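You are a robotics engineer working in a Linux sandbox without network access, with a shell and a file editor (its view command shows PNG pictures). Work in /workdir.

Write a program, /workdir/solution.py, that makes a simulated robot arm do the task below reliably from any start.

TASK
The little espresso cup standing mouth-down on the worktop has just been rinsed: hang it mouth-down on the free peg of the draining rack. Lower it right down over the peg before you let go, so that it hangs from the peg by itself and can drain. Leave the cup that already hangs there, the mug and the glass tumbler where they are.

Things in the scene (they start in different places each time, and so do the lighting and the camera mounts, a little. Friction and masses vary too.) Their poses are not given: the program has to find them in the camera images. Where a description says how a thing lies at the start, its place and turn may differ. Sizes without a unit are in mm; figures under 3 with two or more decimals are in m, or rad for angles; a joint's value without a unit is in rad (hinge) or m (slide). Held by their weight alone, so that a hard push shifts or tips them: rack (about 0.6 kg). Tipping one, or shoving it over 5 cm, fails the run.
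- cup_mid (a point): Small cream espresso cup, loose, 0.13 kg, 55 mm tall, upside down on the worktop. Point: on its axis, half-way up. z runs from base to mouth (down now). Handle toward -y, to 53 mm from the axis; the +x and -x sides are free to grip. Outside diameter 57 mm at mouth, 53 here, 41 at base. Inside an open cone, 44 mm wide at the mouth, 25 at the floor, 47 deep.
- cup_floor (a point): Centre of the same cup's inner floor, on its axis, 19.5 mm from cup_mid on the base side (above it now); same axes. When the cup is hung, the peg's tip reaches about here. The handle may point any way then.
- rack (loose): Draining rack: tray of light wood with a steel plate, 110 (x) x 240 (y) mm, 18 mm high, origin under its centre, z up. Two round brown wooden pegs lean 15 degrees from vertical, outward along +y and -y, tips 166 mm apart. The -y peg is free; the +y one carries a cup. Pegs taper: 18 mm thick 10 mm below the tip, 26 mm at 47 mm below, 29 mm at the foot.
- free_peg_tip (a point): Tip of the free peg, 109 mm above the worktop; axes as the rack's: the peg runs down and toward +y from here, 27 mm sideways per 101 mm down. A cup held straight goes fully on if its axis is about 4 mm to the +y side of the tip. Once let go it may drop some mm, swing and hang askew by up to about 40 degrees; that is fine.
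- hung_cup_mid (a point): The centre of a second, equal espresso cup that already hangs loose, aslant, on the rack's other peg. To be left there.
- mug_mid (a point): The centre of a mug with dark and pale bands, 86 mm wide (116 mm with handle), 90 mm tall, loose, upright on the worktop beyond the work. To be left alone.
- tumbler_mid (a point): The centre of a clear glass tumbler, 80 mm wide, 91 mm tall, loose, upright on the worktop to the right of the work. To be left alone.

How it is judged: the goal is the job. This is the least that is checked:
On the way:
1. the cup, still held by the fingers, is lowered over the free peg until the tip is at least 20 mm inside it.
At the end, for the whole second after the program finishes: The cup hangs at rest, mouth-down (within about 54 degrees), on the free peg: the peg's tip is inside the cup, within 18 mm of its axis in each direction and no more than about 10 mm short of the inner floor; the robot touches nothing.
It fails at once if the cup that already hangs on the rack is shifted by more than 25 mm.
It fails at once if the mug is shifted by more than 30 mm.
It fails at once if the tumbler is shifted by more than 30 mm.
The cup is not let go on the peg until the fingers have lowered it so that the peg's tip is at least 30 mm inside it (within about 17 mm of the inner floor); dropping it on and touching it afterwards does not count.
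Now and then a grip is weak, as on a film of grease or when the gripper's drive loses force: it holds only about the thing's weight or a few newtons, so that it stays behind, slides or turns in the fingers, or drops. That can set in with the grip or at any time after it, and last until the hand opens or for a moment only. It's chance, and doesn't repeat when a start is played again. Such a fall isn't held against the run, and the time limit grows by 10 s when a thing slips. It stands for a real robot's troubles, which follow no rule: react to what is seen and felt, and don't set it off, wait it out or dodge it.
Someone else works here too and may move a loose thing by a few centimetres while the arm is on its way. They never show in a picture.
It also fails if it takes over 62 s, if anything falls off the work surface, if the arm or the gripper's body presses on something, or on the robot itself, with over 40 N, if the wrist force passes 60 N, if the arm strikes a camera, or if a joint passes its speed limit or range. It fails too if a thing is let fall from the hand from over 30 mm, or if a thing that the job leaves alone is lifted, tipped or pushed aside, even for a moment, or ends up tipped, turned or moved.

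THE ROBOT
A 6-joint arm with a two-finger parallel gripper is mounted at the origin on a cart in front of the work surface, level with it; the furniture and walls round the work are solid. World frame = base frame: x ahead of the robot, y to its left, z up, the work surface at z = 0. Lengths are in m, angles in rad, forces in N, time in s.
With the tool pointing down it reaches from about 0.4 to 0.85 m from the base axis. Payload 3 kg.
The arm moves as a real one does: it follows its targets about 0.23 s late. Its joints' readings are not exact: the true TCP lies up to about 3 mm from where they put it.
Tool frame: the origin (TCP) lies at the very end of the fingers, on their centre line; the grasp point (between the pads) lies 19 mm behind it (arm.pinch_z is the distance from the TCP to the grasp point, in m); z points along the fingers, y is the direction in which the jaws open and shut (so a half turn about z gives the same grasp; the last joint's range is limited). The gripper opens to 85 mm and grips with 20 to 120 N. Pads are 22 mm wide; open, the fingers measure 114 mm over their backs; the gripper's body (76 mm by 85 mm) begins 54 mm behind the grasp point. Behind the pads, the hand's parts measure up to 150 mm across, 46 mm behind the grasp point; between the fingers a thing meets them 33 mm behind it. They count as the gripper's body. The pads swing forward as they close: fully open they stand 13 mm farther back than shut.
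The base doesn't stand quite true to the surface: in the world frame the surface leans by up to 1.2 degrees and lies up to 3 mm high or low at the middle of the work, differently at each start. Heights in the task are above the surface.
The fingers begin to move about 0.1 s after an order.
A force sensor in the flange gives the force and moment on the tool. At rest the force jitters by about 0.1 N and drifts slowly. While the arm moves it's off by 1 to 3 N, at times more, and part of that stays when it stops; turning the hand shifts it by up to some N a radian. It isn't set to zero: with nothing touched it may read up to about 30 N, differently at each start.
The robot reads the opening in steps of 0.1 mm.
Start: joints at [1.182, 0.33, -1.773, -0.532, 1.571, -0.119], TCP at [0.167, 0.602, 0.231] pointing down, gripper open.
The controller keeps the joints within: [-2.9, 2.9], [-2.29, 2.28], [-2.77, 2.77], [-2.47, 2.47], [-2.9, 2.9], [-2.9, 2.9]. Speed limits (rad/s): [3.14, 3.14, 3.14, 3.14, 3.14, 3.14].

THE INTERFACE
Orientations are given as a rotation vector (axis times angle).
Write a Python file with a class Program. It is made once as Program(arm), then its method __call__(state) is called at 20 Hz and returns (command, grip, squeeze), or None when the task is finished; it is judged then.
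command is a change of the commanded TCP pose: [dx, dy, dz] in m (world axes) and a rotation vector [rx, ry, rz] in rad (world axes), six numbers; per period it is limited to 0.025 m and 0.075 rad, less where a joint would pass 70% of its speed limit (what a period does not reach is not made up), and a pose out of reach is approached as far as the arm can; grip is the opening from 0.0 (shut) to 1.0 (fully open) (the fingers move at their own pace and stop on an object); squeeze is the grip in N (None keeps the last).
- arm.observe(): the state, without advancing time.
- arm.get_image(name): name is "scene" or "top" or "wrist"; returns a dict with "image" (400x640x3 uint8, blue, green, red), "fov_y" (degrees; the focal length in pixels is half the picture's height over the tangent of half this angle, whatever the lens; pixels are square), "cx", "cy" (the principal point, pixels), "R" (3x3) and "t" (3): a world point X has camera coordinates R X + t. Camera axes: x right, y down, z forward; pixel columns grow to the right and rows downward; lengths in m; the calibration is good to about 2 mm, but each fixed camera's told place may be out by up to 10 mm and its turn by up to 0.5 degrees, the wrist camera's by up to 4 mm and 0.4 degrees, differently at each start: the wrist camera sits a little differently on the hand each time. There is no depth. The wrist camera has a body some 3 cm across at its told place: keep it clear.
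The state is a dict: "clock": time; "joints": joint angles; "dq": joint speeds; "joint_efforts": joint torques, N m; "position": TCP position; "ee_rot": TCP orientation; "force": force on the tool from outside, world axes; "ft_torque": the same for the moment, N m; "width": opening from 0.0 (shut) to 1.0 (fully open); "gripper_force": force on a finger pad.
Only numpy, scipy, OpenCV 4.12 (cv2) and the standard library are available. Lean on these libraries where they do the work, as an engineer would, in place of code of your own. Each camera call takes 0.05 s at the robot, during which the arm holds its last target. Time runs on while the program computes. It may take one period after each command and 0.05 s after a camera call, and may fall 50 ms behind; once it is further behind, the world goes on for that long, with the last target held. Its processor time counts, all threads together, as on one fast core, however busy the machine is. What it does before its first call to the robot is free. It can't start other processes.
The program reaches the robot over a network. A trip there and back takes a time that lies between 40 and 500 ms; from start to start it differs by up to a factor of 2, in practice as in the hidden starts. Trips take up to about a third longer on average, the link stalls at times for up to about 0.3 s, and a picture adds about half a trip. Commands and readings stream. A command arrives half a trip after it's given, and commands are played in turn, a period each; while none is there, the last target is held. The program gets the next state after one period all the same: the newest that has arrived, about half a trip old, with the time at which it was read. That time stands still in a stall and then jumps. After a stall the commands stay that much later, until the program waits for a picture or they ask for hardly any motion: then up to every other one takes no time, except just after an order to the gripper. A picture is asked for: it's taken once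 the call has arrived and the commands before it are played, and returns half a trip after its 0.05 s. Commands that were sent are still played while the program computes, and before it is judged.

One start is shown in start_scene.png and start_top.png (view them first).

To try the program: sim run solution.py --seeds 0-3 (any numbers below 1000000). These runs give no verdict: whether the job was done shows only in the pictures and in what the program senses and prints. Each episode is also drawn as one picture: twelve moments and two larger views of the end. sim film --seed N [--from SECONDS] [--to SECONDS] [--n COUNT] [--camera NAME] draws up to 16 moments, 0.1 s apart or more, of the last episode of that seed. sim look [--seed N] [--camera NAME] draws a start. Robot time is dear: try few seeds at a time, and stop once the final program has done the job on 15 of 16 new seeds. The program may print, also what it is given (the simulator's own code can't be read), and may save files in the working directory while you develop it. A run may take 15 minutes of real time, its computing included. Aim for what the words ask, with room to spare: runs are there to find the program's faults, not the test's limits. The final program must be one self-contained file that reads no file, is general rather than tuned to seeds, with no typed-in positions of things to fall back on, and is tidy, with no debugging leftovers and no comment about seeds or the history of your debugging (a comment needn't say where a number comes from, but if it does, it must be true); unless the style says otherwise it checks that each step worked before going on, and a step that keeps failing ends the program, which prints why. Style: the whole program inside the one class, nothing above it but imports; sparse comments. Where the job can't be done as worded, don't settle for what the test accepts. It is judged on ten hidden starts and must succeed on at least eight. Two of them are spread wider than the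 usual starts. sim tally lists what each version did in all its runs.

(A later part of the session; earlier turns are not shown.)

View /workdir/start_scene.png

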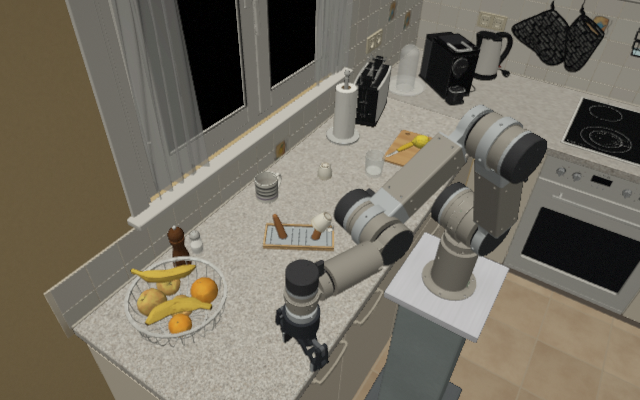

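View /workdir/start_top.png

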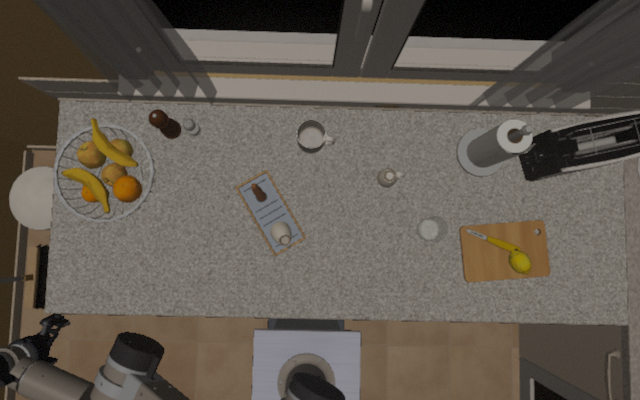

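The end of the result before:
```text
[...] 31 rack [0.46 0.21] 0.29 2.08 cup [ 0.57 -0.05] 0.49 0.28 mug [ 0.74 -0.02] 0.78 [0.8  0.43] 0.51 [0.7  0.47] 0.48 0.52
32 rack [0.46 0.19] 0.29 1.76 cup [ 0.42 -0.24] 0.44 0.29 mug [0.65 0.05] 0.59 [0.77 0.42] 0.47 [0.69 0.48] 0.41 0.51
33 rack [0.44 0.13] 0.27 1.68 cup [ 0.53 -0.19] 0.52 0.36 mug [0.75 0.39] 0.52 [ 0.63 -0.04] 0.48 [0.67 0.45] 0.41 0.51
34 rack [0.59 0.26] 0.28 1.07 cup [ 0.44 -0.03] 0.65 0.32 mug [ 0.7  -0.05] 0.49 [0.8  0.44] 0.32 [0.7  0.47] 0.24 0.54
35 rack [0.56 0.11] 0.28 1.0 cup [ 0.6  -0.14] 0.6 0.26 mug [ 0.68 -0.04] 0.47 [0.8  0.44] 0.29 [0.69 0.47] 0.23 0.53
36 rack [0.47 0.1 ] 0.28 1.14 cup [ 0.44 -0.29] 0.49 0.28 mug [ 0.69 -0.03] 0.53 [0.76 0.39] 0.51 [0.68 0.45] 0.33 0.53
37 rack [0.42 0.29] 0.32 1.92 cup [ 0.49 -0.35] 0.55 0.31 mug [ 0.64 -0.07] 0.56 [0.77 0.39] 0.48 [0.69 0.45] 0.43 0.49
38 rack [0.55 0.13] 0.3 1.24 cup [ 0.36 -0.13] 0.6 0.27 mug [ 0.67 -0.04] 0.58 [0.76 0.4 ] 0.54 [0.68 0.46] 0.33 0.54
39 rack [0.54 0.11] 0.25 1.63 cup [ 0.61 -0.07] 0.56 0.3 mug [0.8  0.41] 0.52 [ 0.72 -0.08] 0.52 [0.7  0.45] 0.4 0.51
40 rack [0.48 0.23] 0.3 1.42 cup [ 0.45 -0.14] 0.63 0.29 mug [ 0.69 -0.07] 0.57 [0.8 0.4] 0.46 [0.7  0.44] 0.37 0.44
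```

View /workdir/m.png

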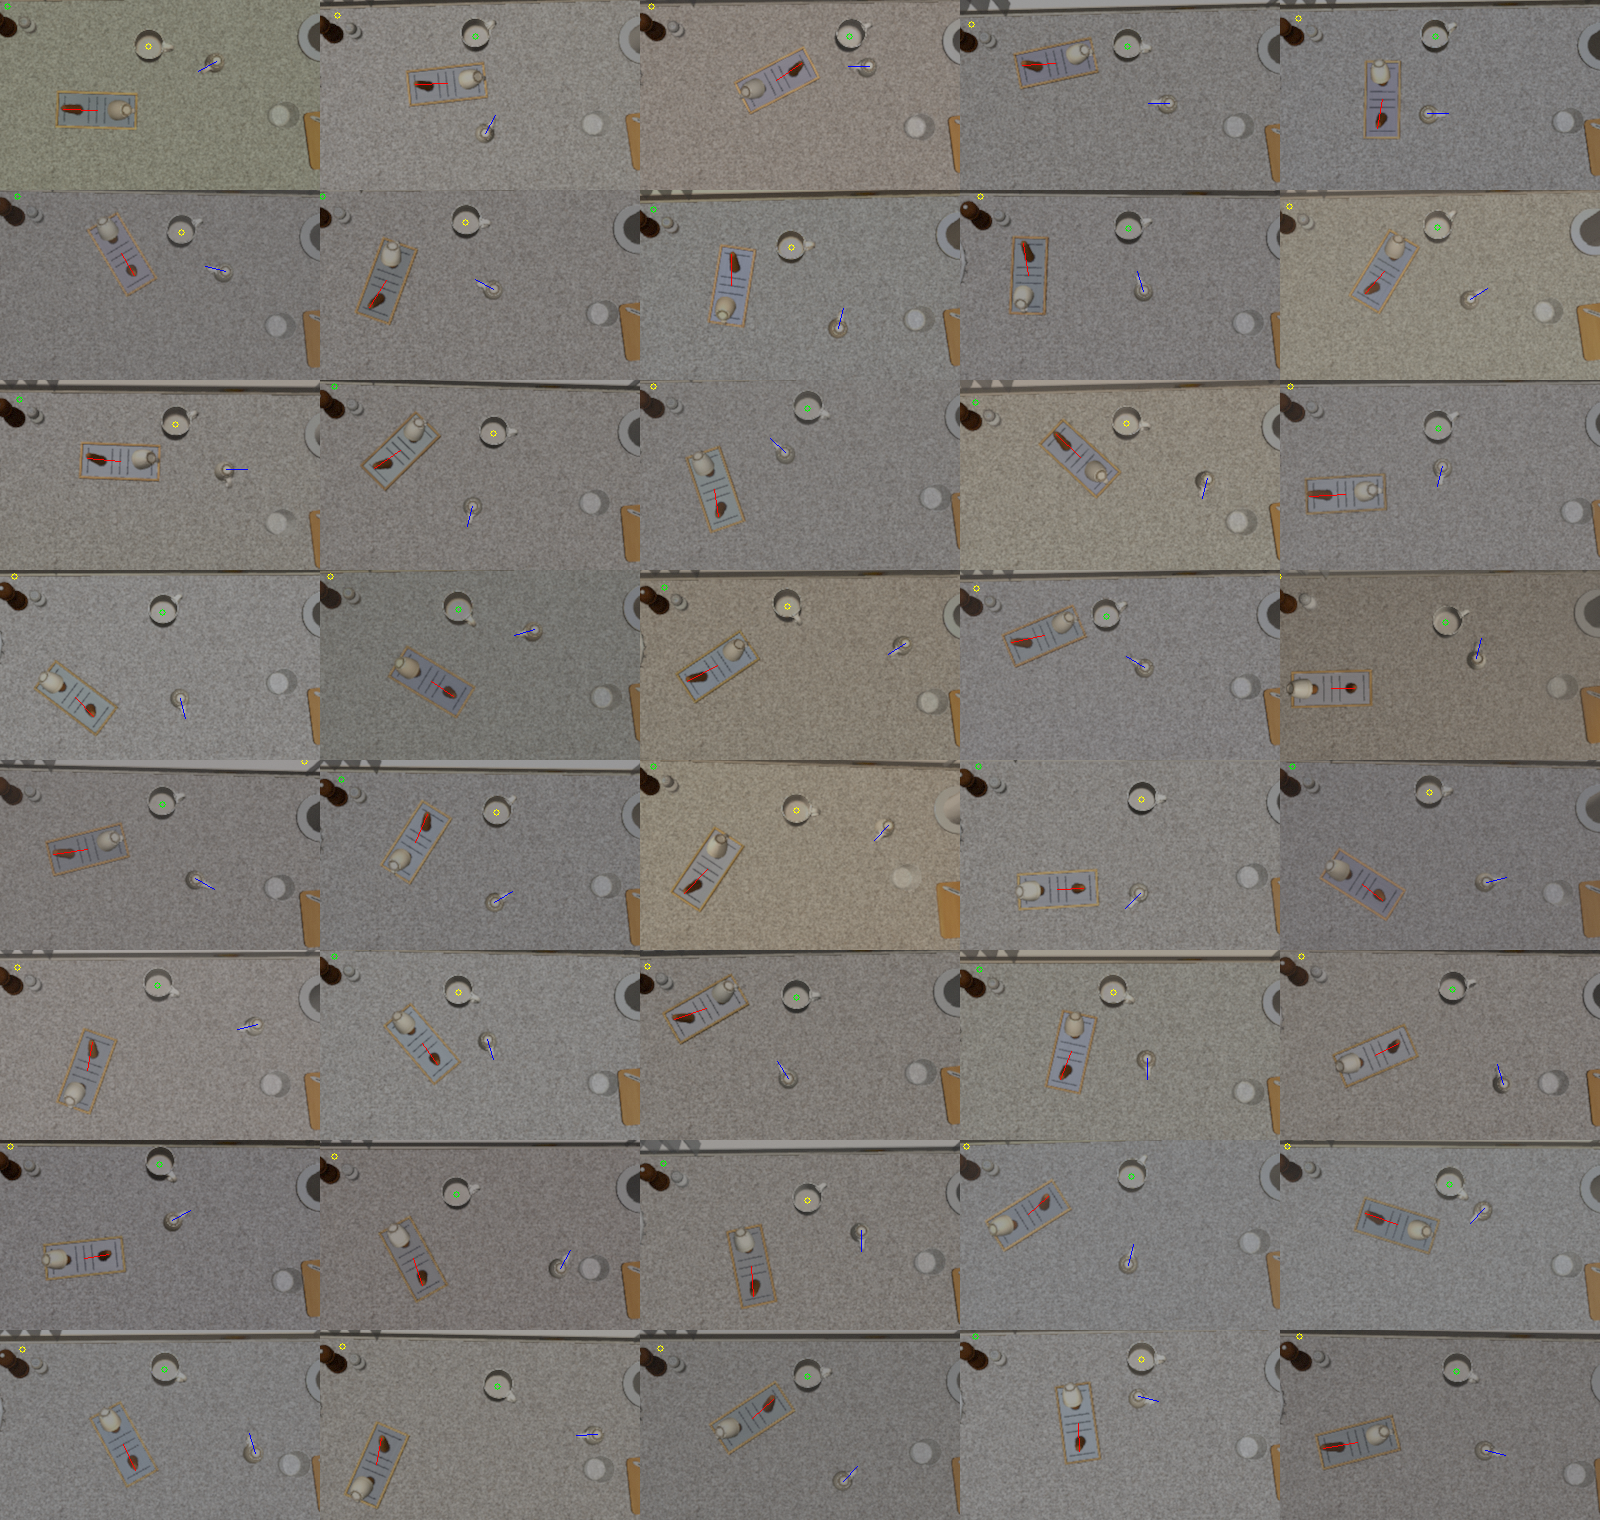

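```bash
cd /workdir; cat > t2.py <<'E'
exec(open('t1.py').read().split('for sd in')[0])
from scipy.optimize import least_squares
from scipy.ndimage import map_coordinates, gaussian_filter1d
V=[prep(i) for i in ims]
def proj(v,X):
    q=X@v['P'][:,:3].T+v['P'][:,3]; return q[...,:2]/q[...,2:]
def meas(v,ch,p,n,L):
    s=np.arange(-L,L+.01,.25); q=p[:,None]+n[:,None]*s[:,None]
    g=gaussian_filter1d(map_coordinates(v[ch],[q[...,1],q[...,0]],order=1,mode='nearest'),3,axis=1,order=1)*4
    i=g.argmax(1); return p+n*s[i][:,None], g.max(1)
def circ(c,r,h):
    a=np.linspace(0,2*np.pi,60,endpoint=False); e=np.c_[np.cos(a),np.sin(a),0*a]
    return c+e*r+[0,0,h],e
def nrm(v,X,e):
    t=np.cross([0,0,1],e); d=proj(v,X+1e-4*t)-proj(v,X); n=np.c_[d[:,1],-d[:,0]]; n/=np.linalg.norm(n,axis=1)[:,None]
    return n*np.sign(((proj(v,X+1e-4*e)-proj(v,X))*n).sum(1))[:,None]
for r0,h0,sg in((.011,.053,-1),(.018,.055,1)):
  x=np.array([.6185,-.1787,h0,r0])
  if sg==1: x[:3]=xl[:3]+[0,0,.002]
  for L in ((12,5,2) if sg<0 else (2,2,2)):
    obs=[]
    for k in (2,3,4,5,11):
        v=V[k]; X,e=circ(x[:3],x[3],0); n=nrm(v,X,e)*sg; q,g=meas(v,'lum',proj(v,X),n,L); obs.append((v,q,n))
    f=lambda x:np.concatenate([((proj(v,circ(x[:3],x[3],0)[0])-q)*n).sum(1) for v,q,n in obs])
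    r=least_squares(f,x,loss='cauchy',f_scale=.5); x=r.x; print(x.round(5),np.median(abs(r.fun)))
  for v,q,n in obs: print('  ',least_squares(lambda y:((proj(v,circ(y,x[3],0)[0])-q)*n).sum(1),x[:3],loss='cauchy',f_scale=.5).x.round(4))
  xl=x
c,a,_,_=rack(V[0]); print(c,a)
out=[]
for k in (6,7,8,10):
    v=V[k]; res=.0004
    ex=np.array([np.cos(a),np.sin(a),0]);ey=np.array([-np.sin(a),np.cos(a),0])
    o=np.r_[c,.008]-.14*ey-.08*ex
    H=v['P']@np.r_[np.c_[ey*res,ex*res,o],[[0,0,1]]]
    out.append(cv2.warpPerspective(v['image'],H,(700,400),flags=cv2.INTER_CUBIC|cv2.WARP_INVERSE_MAP))
cv2.imwrite('m.png',np.vstack([np.hstack(out[:2]),np.hstack(out[2:])]))
E
python3 t2.py
```

View /workdir/m.png

```text
[ 0.62083 -0.18195  0.05794  0.01065] 4.446976971296509
[ 0.61872 -0.18119  0.05293  0.01202] 1.9489016166106274
[ 0.61825 -0.18092  0.05173  0.01246] 0.6772525982648991
   [ 0.6184 -0.1812  0.0553]
   [ 0.6184 -0.1813  0.0528]
   [ 0.6183 -0.1806  0.0514]
   [ 0.618  -0.1809  0.0508]
   [ 0.6179 -0.181   0.0515]
[ 0.61867 -0.18144  0.05491  0.01735] 1.0337670795280598
[ 0.61887 -0.18179  0.05517  0.01696] 1.1185142781079445
[ 0.61979 -0.18269  0.05736  0.01644] 1.1164184643628854
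   [ 0.6184 -0.1819  0.0514]
   [ 0.6195 -0.1824  0.0553]
   [ 0.6194 -0.1832  0.0582]
   [ 0.62   -0.1824  0.0576]
   [ 0.6196 -0.1822  0.0544]
[0.484 0.174] 3.0892327760299634
```

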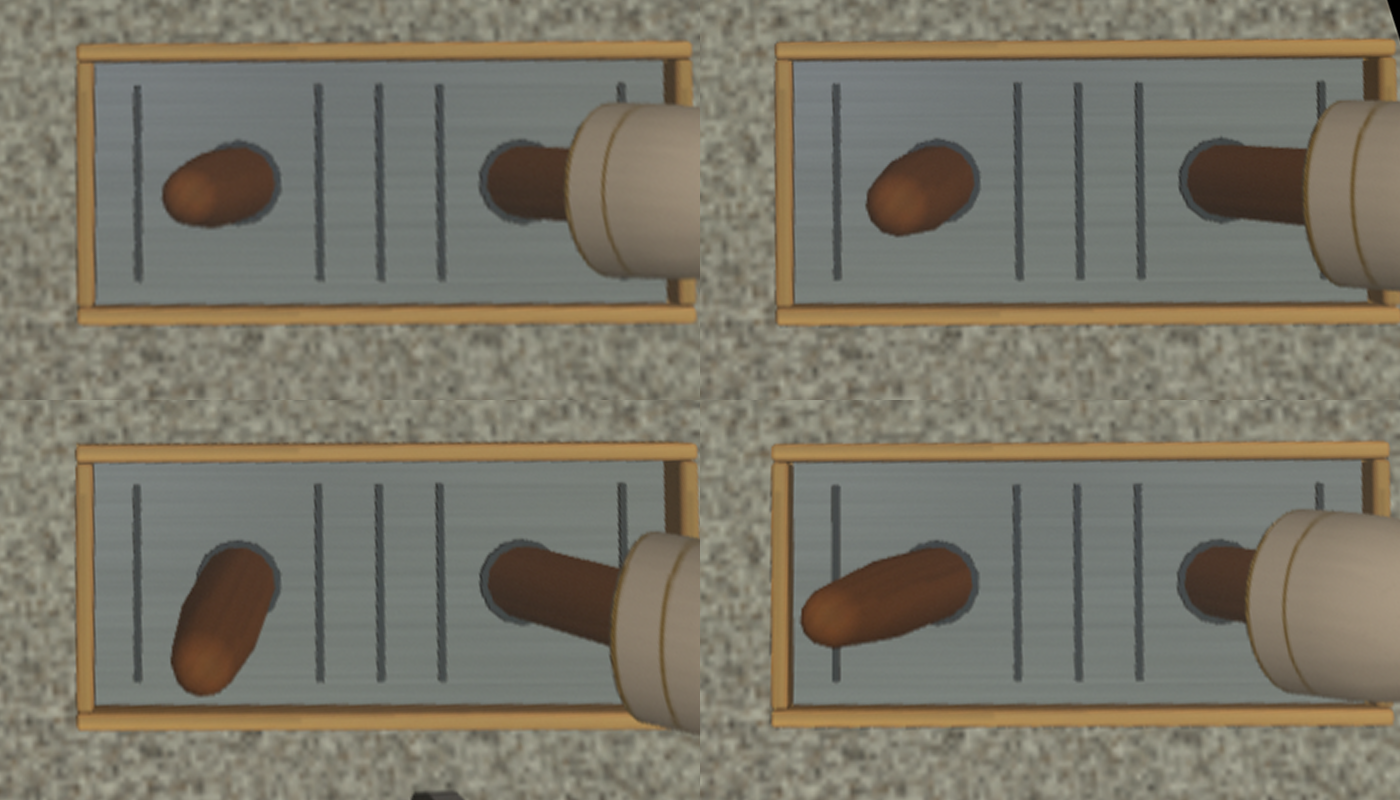

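```bash
cd /workdir; python3 - <<'E'
s=open('t2.py').read()
s=s.replace("((.011,.053,-1),(.018,.055,1))","((.0105,.053,-1),(.0168,.055,1))").replace("[.6185,-.1787,h0,r0]","[.6185,-.1815,h0,r0]").replace("(12,5,2)","(8,5,3,2)").replace("f_scale=.5); x=r.x","f_scale=L/4); x=r.x").split("c,a,_,_")[0]
s+='''
out=[]
for k in (3,4,5):
    v=V[k]; res=.0002; o=x[:3]-[.05,.05,0]
    H=v['P']@np.r_[np.c_[[res,0,0],[0,res,0],o],[[0,0,1]]]
    out.append(cv2.warpPerspective(v['image'],H,(500,500),flags=cv2.INTER_CUBIC|cv2.WARP_INVERSE_MAP))
cv2.imwrite('m.png',np.hstack(out))
'''
open('t2.py','w').write(s)
E
python3 t2.py
```

View /workdir/m.png

```text
[ 0.62333 -0.18465  0.06883  0.01019] 3.0705909994421146
[ 0.62326 -0.18393  0.06985  0.01043] 2.154383903300209
[ 0.62251 -0.18312  0.06843  0.01076] 1.2791970135643593
[ 0.62168 -0.18258  0.06642  0.01106] 0.9420585891195468
   [ 0.6223 -0.1822  0.07  ]
   [ 0.6215 -0.1831  0.067 ]
   [ 0.6204 -0.1814  0.0633]
   [ 0.6218 -0.1832  0.0671]
   [ 0.6228 -0.1826  0.0687]
[ 0.6218  -0.18319  0.06898  0.01635] 1.0728462386775242
[ 0.62209 -0.18364  0.0695   0.01586] 1.0000209455004805
[ 0.62252 -0.18399  0.07058  0.0153 ] 1.0359398615296764
   [ 0.6216 -0.1834  0.0649]
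   [ 0.6232 -0.1846  0.0717]
   [ 0.6248 -0.187   0.0773]
   [ 0.6225 -0.1839  0.0705]
   [ 0.6231 -0.1845  0.0717]
```

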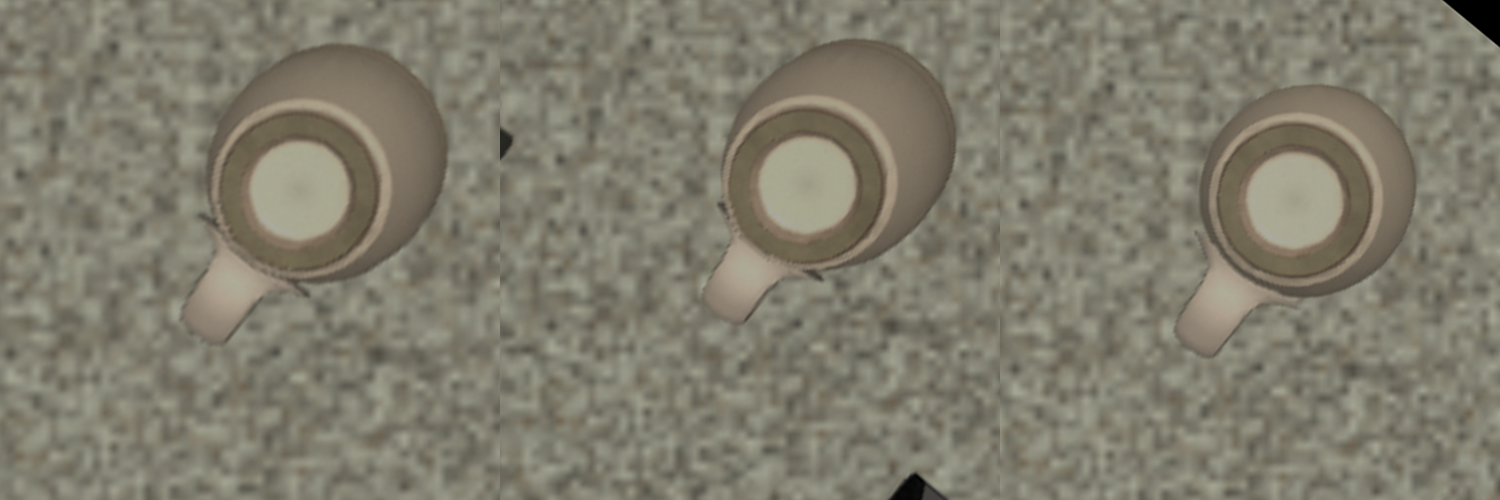

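```bash
cd /workdir; python3 -c "
import numpy as np,pickle
np.set_printoptions(suppress=True,linewidth=200)
ims,log=pickle.load(open('d/p1.pkl','rb'))
for st,p,g in log:
    if 5.3<st['clock']<8.2 or st['clock']>18.6: print(round(st['clock'],2),p.round(4),((st['position']-p)*1e3).round(1),st['force'].round(1),g,round(st['width'],3),round(st['gripper_force'],1))
"
```

View /workdir/pics/film_2_1.png

```text
5.36 [ 0.5996 -0.1556  0.2   ] [-14.4  39.1   6.1] [-4.5 -5.7 -3.5] 1.0 1.0 0.0
5.41 [ 0.5996 -0.1556  0.2   ] [-11.1  30.3   5. ] [-5.4 -6.3 -4.1] 1.0 1.0 0.0
5.45 [ 0.5996 -0.1556  0.2   ] [-8.8 23.9  4.1] [-4.3 -5.3 -3.6] 1.0 1.0 0.0
5.48 [ 0.5996 -0.1556  0.2   ] [-7.1 19.5  3.5] [-4.6 -4.4 -3.4] 1.0 1.0 0.0
5.53 [ 0.5996 -0.1556  0.2   ] [-5.  13.9  2.6] [-3.6 -4.6 -3.1] 1.0 1.0 0.0
5.6 [ 0.5996 -0.1556  0.2   ] [-3.   8.4  1.8] [-5.6 -3.9 -3.8] 1.0 1.0 0.0
5.65 [ 0.5996 -0.1556  0.2   ] [-1.9  5.7  1.4] [-4.5 -4.5 -4.4] 1.0 1.0 0.0
5.71 [ 0.6007 -0.1569  0.1961] [-2.2  4.9  5. ] [-4.6 -4.9 -3.9] 1.0 1.0 0.0
6.07 [ 0.6034 -0.1602  0.1861] [-3.5  5.1 14.6] [-5.  -4.1 -3.3] 1.0 1.0 0.0
6.12 [ 0.6072 -0.1647  0.1724] [-7.2  9.6 28.3] [-5.1 -4.1 -3.3] 1.0 1.0 0.0
6.17 [ 0.6112 -0.1696  0.1576] [-11.3  14.2  43.2] [-5.5 -4.3 -3.3] 1.0 1.0 0.0
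6.21 [ 0.615  -0.1742  0.1439] [-15.1  18.7  56.8] [-5.4 -4.2 -3.2] 1.0 1.0 0.0
6.27 [ 0.6177 -0.1775  0.1339] [-17.8  21.9  66.8] [-5.8 -4.  -3. ] 1.0 1.0 0.0
6.32 [ 0.6188 -0.1787  0.13  ] [-18.9  23.1  69.6] [-5.7 -3.7 -2.9] 1.0 1.0 0.0
6.37 [ 0.6188 -0.1787  0.13  ] [-18.2  22.3  67.2] [-5.1 -4.5 -2.8] 1.0 1.0 0.0
6.42 [ 0.6188 -0.1787  0.13  ] [-16.4  20.6  62.4] [-4.7 -3.7 -1.6] 1.0 1.0 0.0
6.47 [ 0.6188 -0.1787  0.13  ] [-13.8  17.7  53.1] [-3.9 -4.3 -3.8] 1.0 1.0 0.0
6.52 [ 0.6188 -0.1787  0.13  ] [-11.5  14.9  45.1] [-4.9 -4.7 -2.6] 1.0 1.0 0.0
6.55 [ 0.6188 -0.1787  0.13  ] [-9.6 12.7 38.4] [-4.4 -3.3 -2.3] 1.0 1.0 0.0
6.62 [ 0.6188 -0.1787  0.13  ] [-6.3  8.4 25.4] [-4.5 -4.3 -3.9] 1.0 1.0 0.0
6.66 [ 0.6188 -0.1787  0.13  ] [-4.8  6.3 18.6] [-5.1 -5.2 -4. ] 1.0 1.0 0.0
6.72 [ 0.6188 -0.1787  0.13  ] [-3.   3.7 10.8] [-4.  -5.6 -3.5] 1.0 1.0 0.0
6.77 [ 0.6188 -0.1787  0.1272] [-2.2  2.6 10.5] [-4.4 -5.  -2.9] 1.0 1.0 0.0
7.11 [ 0.6188 -0.1787  0.1201] [ 0.1  0.2 11. ] [-4.4 -4.6 -2.7] 1.0 1.0 0.0
7.18 [ 0.6188 -0.1787  0.1103] [ 0.2  0.2 20.5] [-4.9 -5.  -3.1] 1.0 1.0 0.0
7.23 [ 0.6188 -0.1787  0.0997] [ 0.2  0.1 31.1] [-4.5 -5.1 -2.9] 1.0 1.0 0.0
7.28 [ 0.6188 -0.1787  0.0899] [ 0.2  0.1 40.8] [-4.5 -5.  -2.9] 1.0 1.0 0.0
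7.32 [ 0.6188 -0.1787  0.0828] [ 0.2  0.1 47.9] [-4.8 -5.1 -2.4] 1.0 1.0 0.0
7.38 [ 0.6188 -0.1787  0.08  ] [ 0.4  0.  50.3] [-4.9 -5.2 -2.3] 1.0 1.0 0.0
7.42 [ 0.6188 -0.1787  0.08  ] [ 0.7 -0.1 49.7] [-5.5 -4.9 -2.6] 1.0 1.0 0.0
7.48 [ 0.6188 -0.1787  0.08  ] [ 1.9 -0.6 47. ] [-4.8 -4.1 -1.6] 1.0 1.0 0.0
7.53 [ 0.6188 -0.1787  0.08  ] [ 3.1 -1.1 44. ] [-5.5 -5.  -2.4] 1.0 1.0 0.0
7.58 [ 0.6188 -0.1787  0.08  ] [ 4.1 -1.5 37.2] [-4.5 -4.8 -2.5] 1.0 1.0 0.0
7.62 [ 0.6188 -0.1787  0.08  ] [ 4.2 -1.5 32.3] [-5.  -4.7 -3.4] 1.0 1.0 0.0
7.68 [ 0.6188 -0.1787  0.08  ] [ 4.  -1.5 22.5] [-4.3 -5.6 -2.9] 1.0 1.0 0.0
7.73 [ 0.6188 -0.1787  0.08  ] [ 3.9 -1.4 16.5] [-4.4 -4.9 -2.7] 1.0 1.0 0.0
7.76 [ 0.6188 -0.1787  0.08  ] [ 3.6 -1.3 14. ] [-4.  -5.4 -2.1] 1.0 1.0 0.0
7.83 [ 0.6173 -0.177   0.08  ] [ 4.2 -2.7  8.9] [-5.1 -4.  -2.7] 1.0 1.0 0.0
18.62 [ 0.6188 -0.1787  0.2   ] [-3.6  5.7  1.8] [-4.4 -4.6 -3.2] 0.63 0.91 0.0
18.67 [ 0.6188 -0.1787  0.2   ] [-2.5  3.8  1.6] [-3.7 -5.  -3.3] 0.63 0.831 0.0
18.72 [ 0.6188 -0.1787  0.2   ] [-1.7  2.5  1.3] [-4.3 -5.3 -3.7] 0.63 0.748 0.0
18.76 [ 0.6188 -0.1787  0.2   ] [-1.2  1.8  1.2] [-4.2 -5.  -3.5] 0.63 0.677 0.0
18.82 [ 0.6188 -0.1787  0.2   ] [-0.8  1.2  1. ] [-4.7 -4.6 -3.6] 0.63 0.631 0.0
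18.86 [ 0.6188 -0.1787  0.2   ] [-0.5  0.9  0.9] [-4.5 -4.8 -2.9] 0.63 0.63 0.0
18.9 [ 0.6188 -0.1787  0.2   ] [-0.4  0.7  0.8] [-4.5 -5.1 -2.9] 0.63 0.63 0.0
18.97 [ 0.6188 -0.1787  0.2   ] [-0.2  0.5  0.7] [-4.4 -5.2 -3.1] 0.63 0.63 0.0
19.02 [ 0.6188 -0.1787  0.2   ] [-0.1  0.4  0.7] [-4.5 -5.2 -3.2] 0.63 0.63 0.0
19.06 [ 0.6188 -0.1787  0.2   ] [-0.   0.3  0.6] [-4.5 -5.2 -3.3] 0.63 0.63 0.0
19.12 [ 0.6188 -0.1787  0.2   ] [0.1 0.2 0.6] [-4.7 -5.1 -3.4] 0.63 0.63 0.0
19.17 [ 0.6188 -0.1787  0.2   ] [0.1 0.2 0.6] [-4.7 -5.4 -3. ] 0.63 0.63 0.0
19.21 [ 0.6188 -0.1787  0.2   ] [0.1 0.2 0.6] [-4.6 -5.1 -3.2] 0.63 0.63 0.0
19.27 [ 0.6188 -0.1787  0.2   ] [0.1 0.2 0.6] [-4.7 -5.4 -3.1] 0.63 0.63 0.0
19.31 [ 0.6188 -0.1787  0.2   ] [0.1 0.1 0.6] [-4.1 -5.4 -3.1] 0.63 0.63 0.0
19.37 [ 0.6188 -0.1787  0.2   ] [0.1 0.1 0.6] [-4.4 -5.3 -3.2] 0.63 0.63 0.0
19.39 [ 0.6188 -0.1787  0.2   ] [0.2 0.1 0.6] [-4.2 -5.2 -3.3] 0 0.63 0.0
19.77 [ 0.6188 -0.1787  0.2   ] [0.2 0.1 0.6] [-4.4 -5.3 -3.5] 0 0.63 0.0
19.82 [ 0.6188 -0.1787  0.2   ] [0.2 0.1 0.6] [-4.5 -5.3 -3.2] 0 0.63 0.0
19.88 [ 0.6188 -0.1787  0.2   ] [0.2 0.1 0.6] [-4.3 -5.2 -3.2] 0 0.63 0.0
19.93 [ 0.6188 -0.1787  0.2   ] [0.2 0.1 0.6] [-4.4 -5.3 -3.6] 0 0.63 0.0
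19.98 [ 0.6188 -0.1787  0.2   ] [0.2 0.1 0.6] [-4.5 -5.4 -3.3] 0 0.63 0.0
20.02 [ 0.6188 -0.1787  0.2   ] [0.2 0.1 0.6] [-4.5 -5.2 -3.6] 0 0.575 0.0
20.07 [ 0.6188 -0.1787  0.2   ] [0.2 0.1 0.6] [-4.5 -5.5 -3.4] 0 0.49 0.0
20.12 [ 0.6188 -0.1787  0.2   ] [0.2 0.1 0.6] [-4.6 -5.3 -3.3] 0 0.402 0.0
20.18 [ 0.6188 -0.1787  0.2   ] [0.2 0.1 0.6] [-4.7 -5.2 -3.3] 0 0.314 0.0
20.22 [ 0.6188 -0.1787  0.2   ] [0.2 0.1 0.6] [-4.5 -5.1 -3.3] 0 0.24 0.0
20.26 [ 0.6188 -0.1787  0.2   ] [0.2 0.1 0.6] [-4.6 -5.3 -3.3] 0 0.167 0.0
20.32 [ 0.6188 -0.1787  0.2   ] [0.2 0.1 0.6] [-4.5 -5.2 -3.2] 0 0.05 0.0
20.37 [ 0.6188 -0.1787  0.2   ] [0.2 0.1 0.6] [-4.4 -5.5 -3.3] 0 0.004 0.0
20.43 [ 0.6188 -0.1787  0.2   ] [0.2 0.1 0.6] [-4.2 -5.3 -3.4] 0 0.0 0.0
20.48 [ 0.6188 -0.1787  0.2   ] [0.2 0.1 0.6] [-4.5 -5.1 -3.4] 0 0.0 0.0
20.52 [ 0.6188 -0.1787  0.2   ] [0.2 0.1 0.6] [-4.6 -5.3 -3.4] 0 0.0 0.0
20.56 [ 0.6188 -0.1787  0.2   ] [0.2 0.1 0.6] [-4.7 -5.6 -3.5] 0 0.0 0.0
20.62 [ 0.6188 -0.1787  0.2   ] [0.2 0.1 0.6] [-4.4 -5.5 -3.6] 0 0.0 0.0
20.67 [ 0.6188 -0.1787  0.2   ] [0.2 0.1 0.6] [-4.3 -5.3 -3.6] 0 0.0 0.0
20.73 [ 0.6188 -0.1787  0.2   ] [0.2 0.1 0.6] [-4.6 -5.6 -3.3] 0 0.0 0.0
20.77 [ 0.6188 -0.1787  0.2   ] [0.2 0.1 0.6] [-4.5 -5.4 -3.2] 0 0.0 0.0
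20.82 [ 0.6188 -0.1787  0.2   ] [0.2 0.1 0.6] [-4.4 -5.5 -3.2] 0 0.0 0.0
20.87 [ 0.6188 -0.1787  0.2   ] [0.2 0.1 0.6] [-4.4 -5.6 -3.1] 0 0.0 0.0
```

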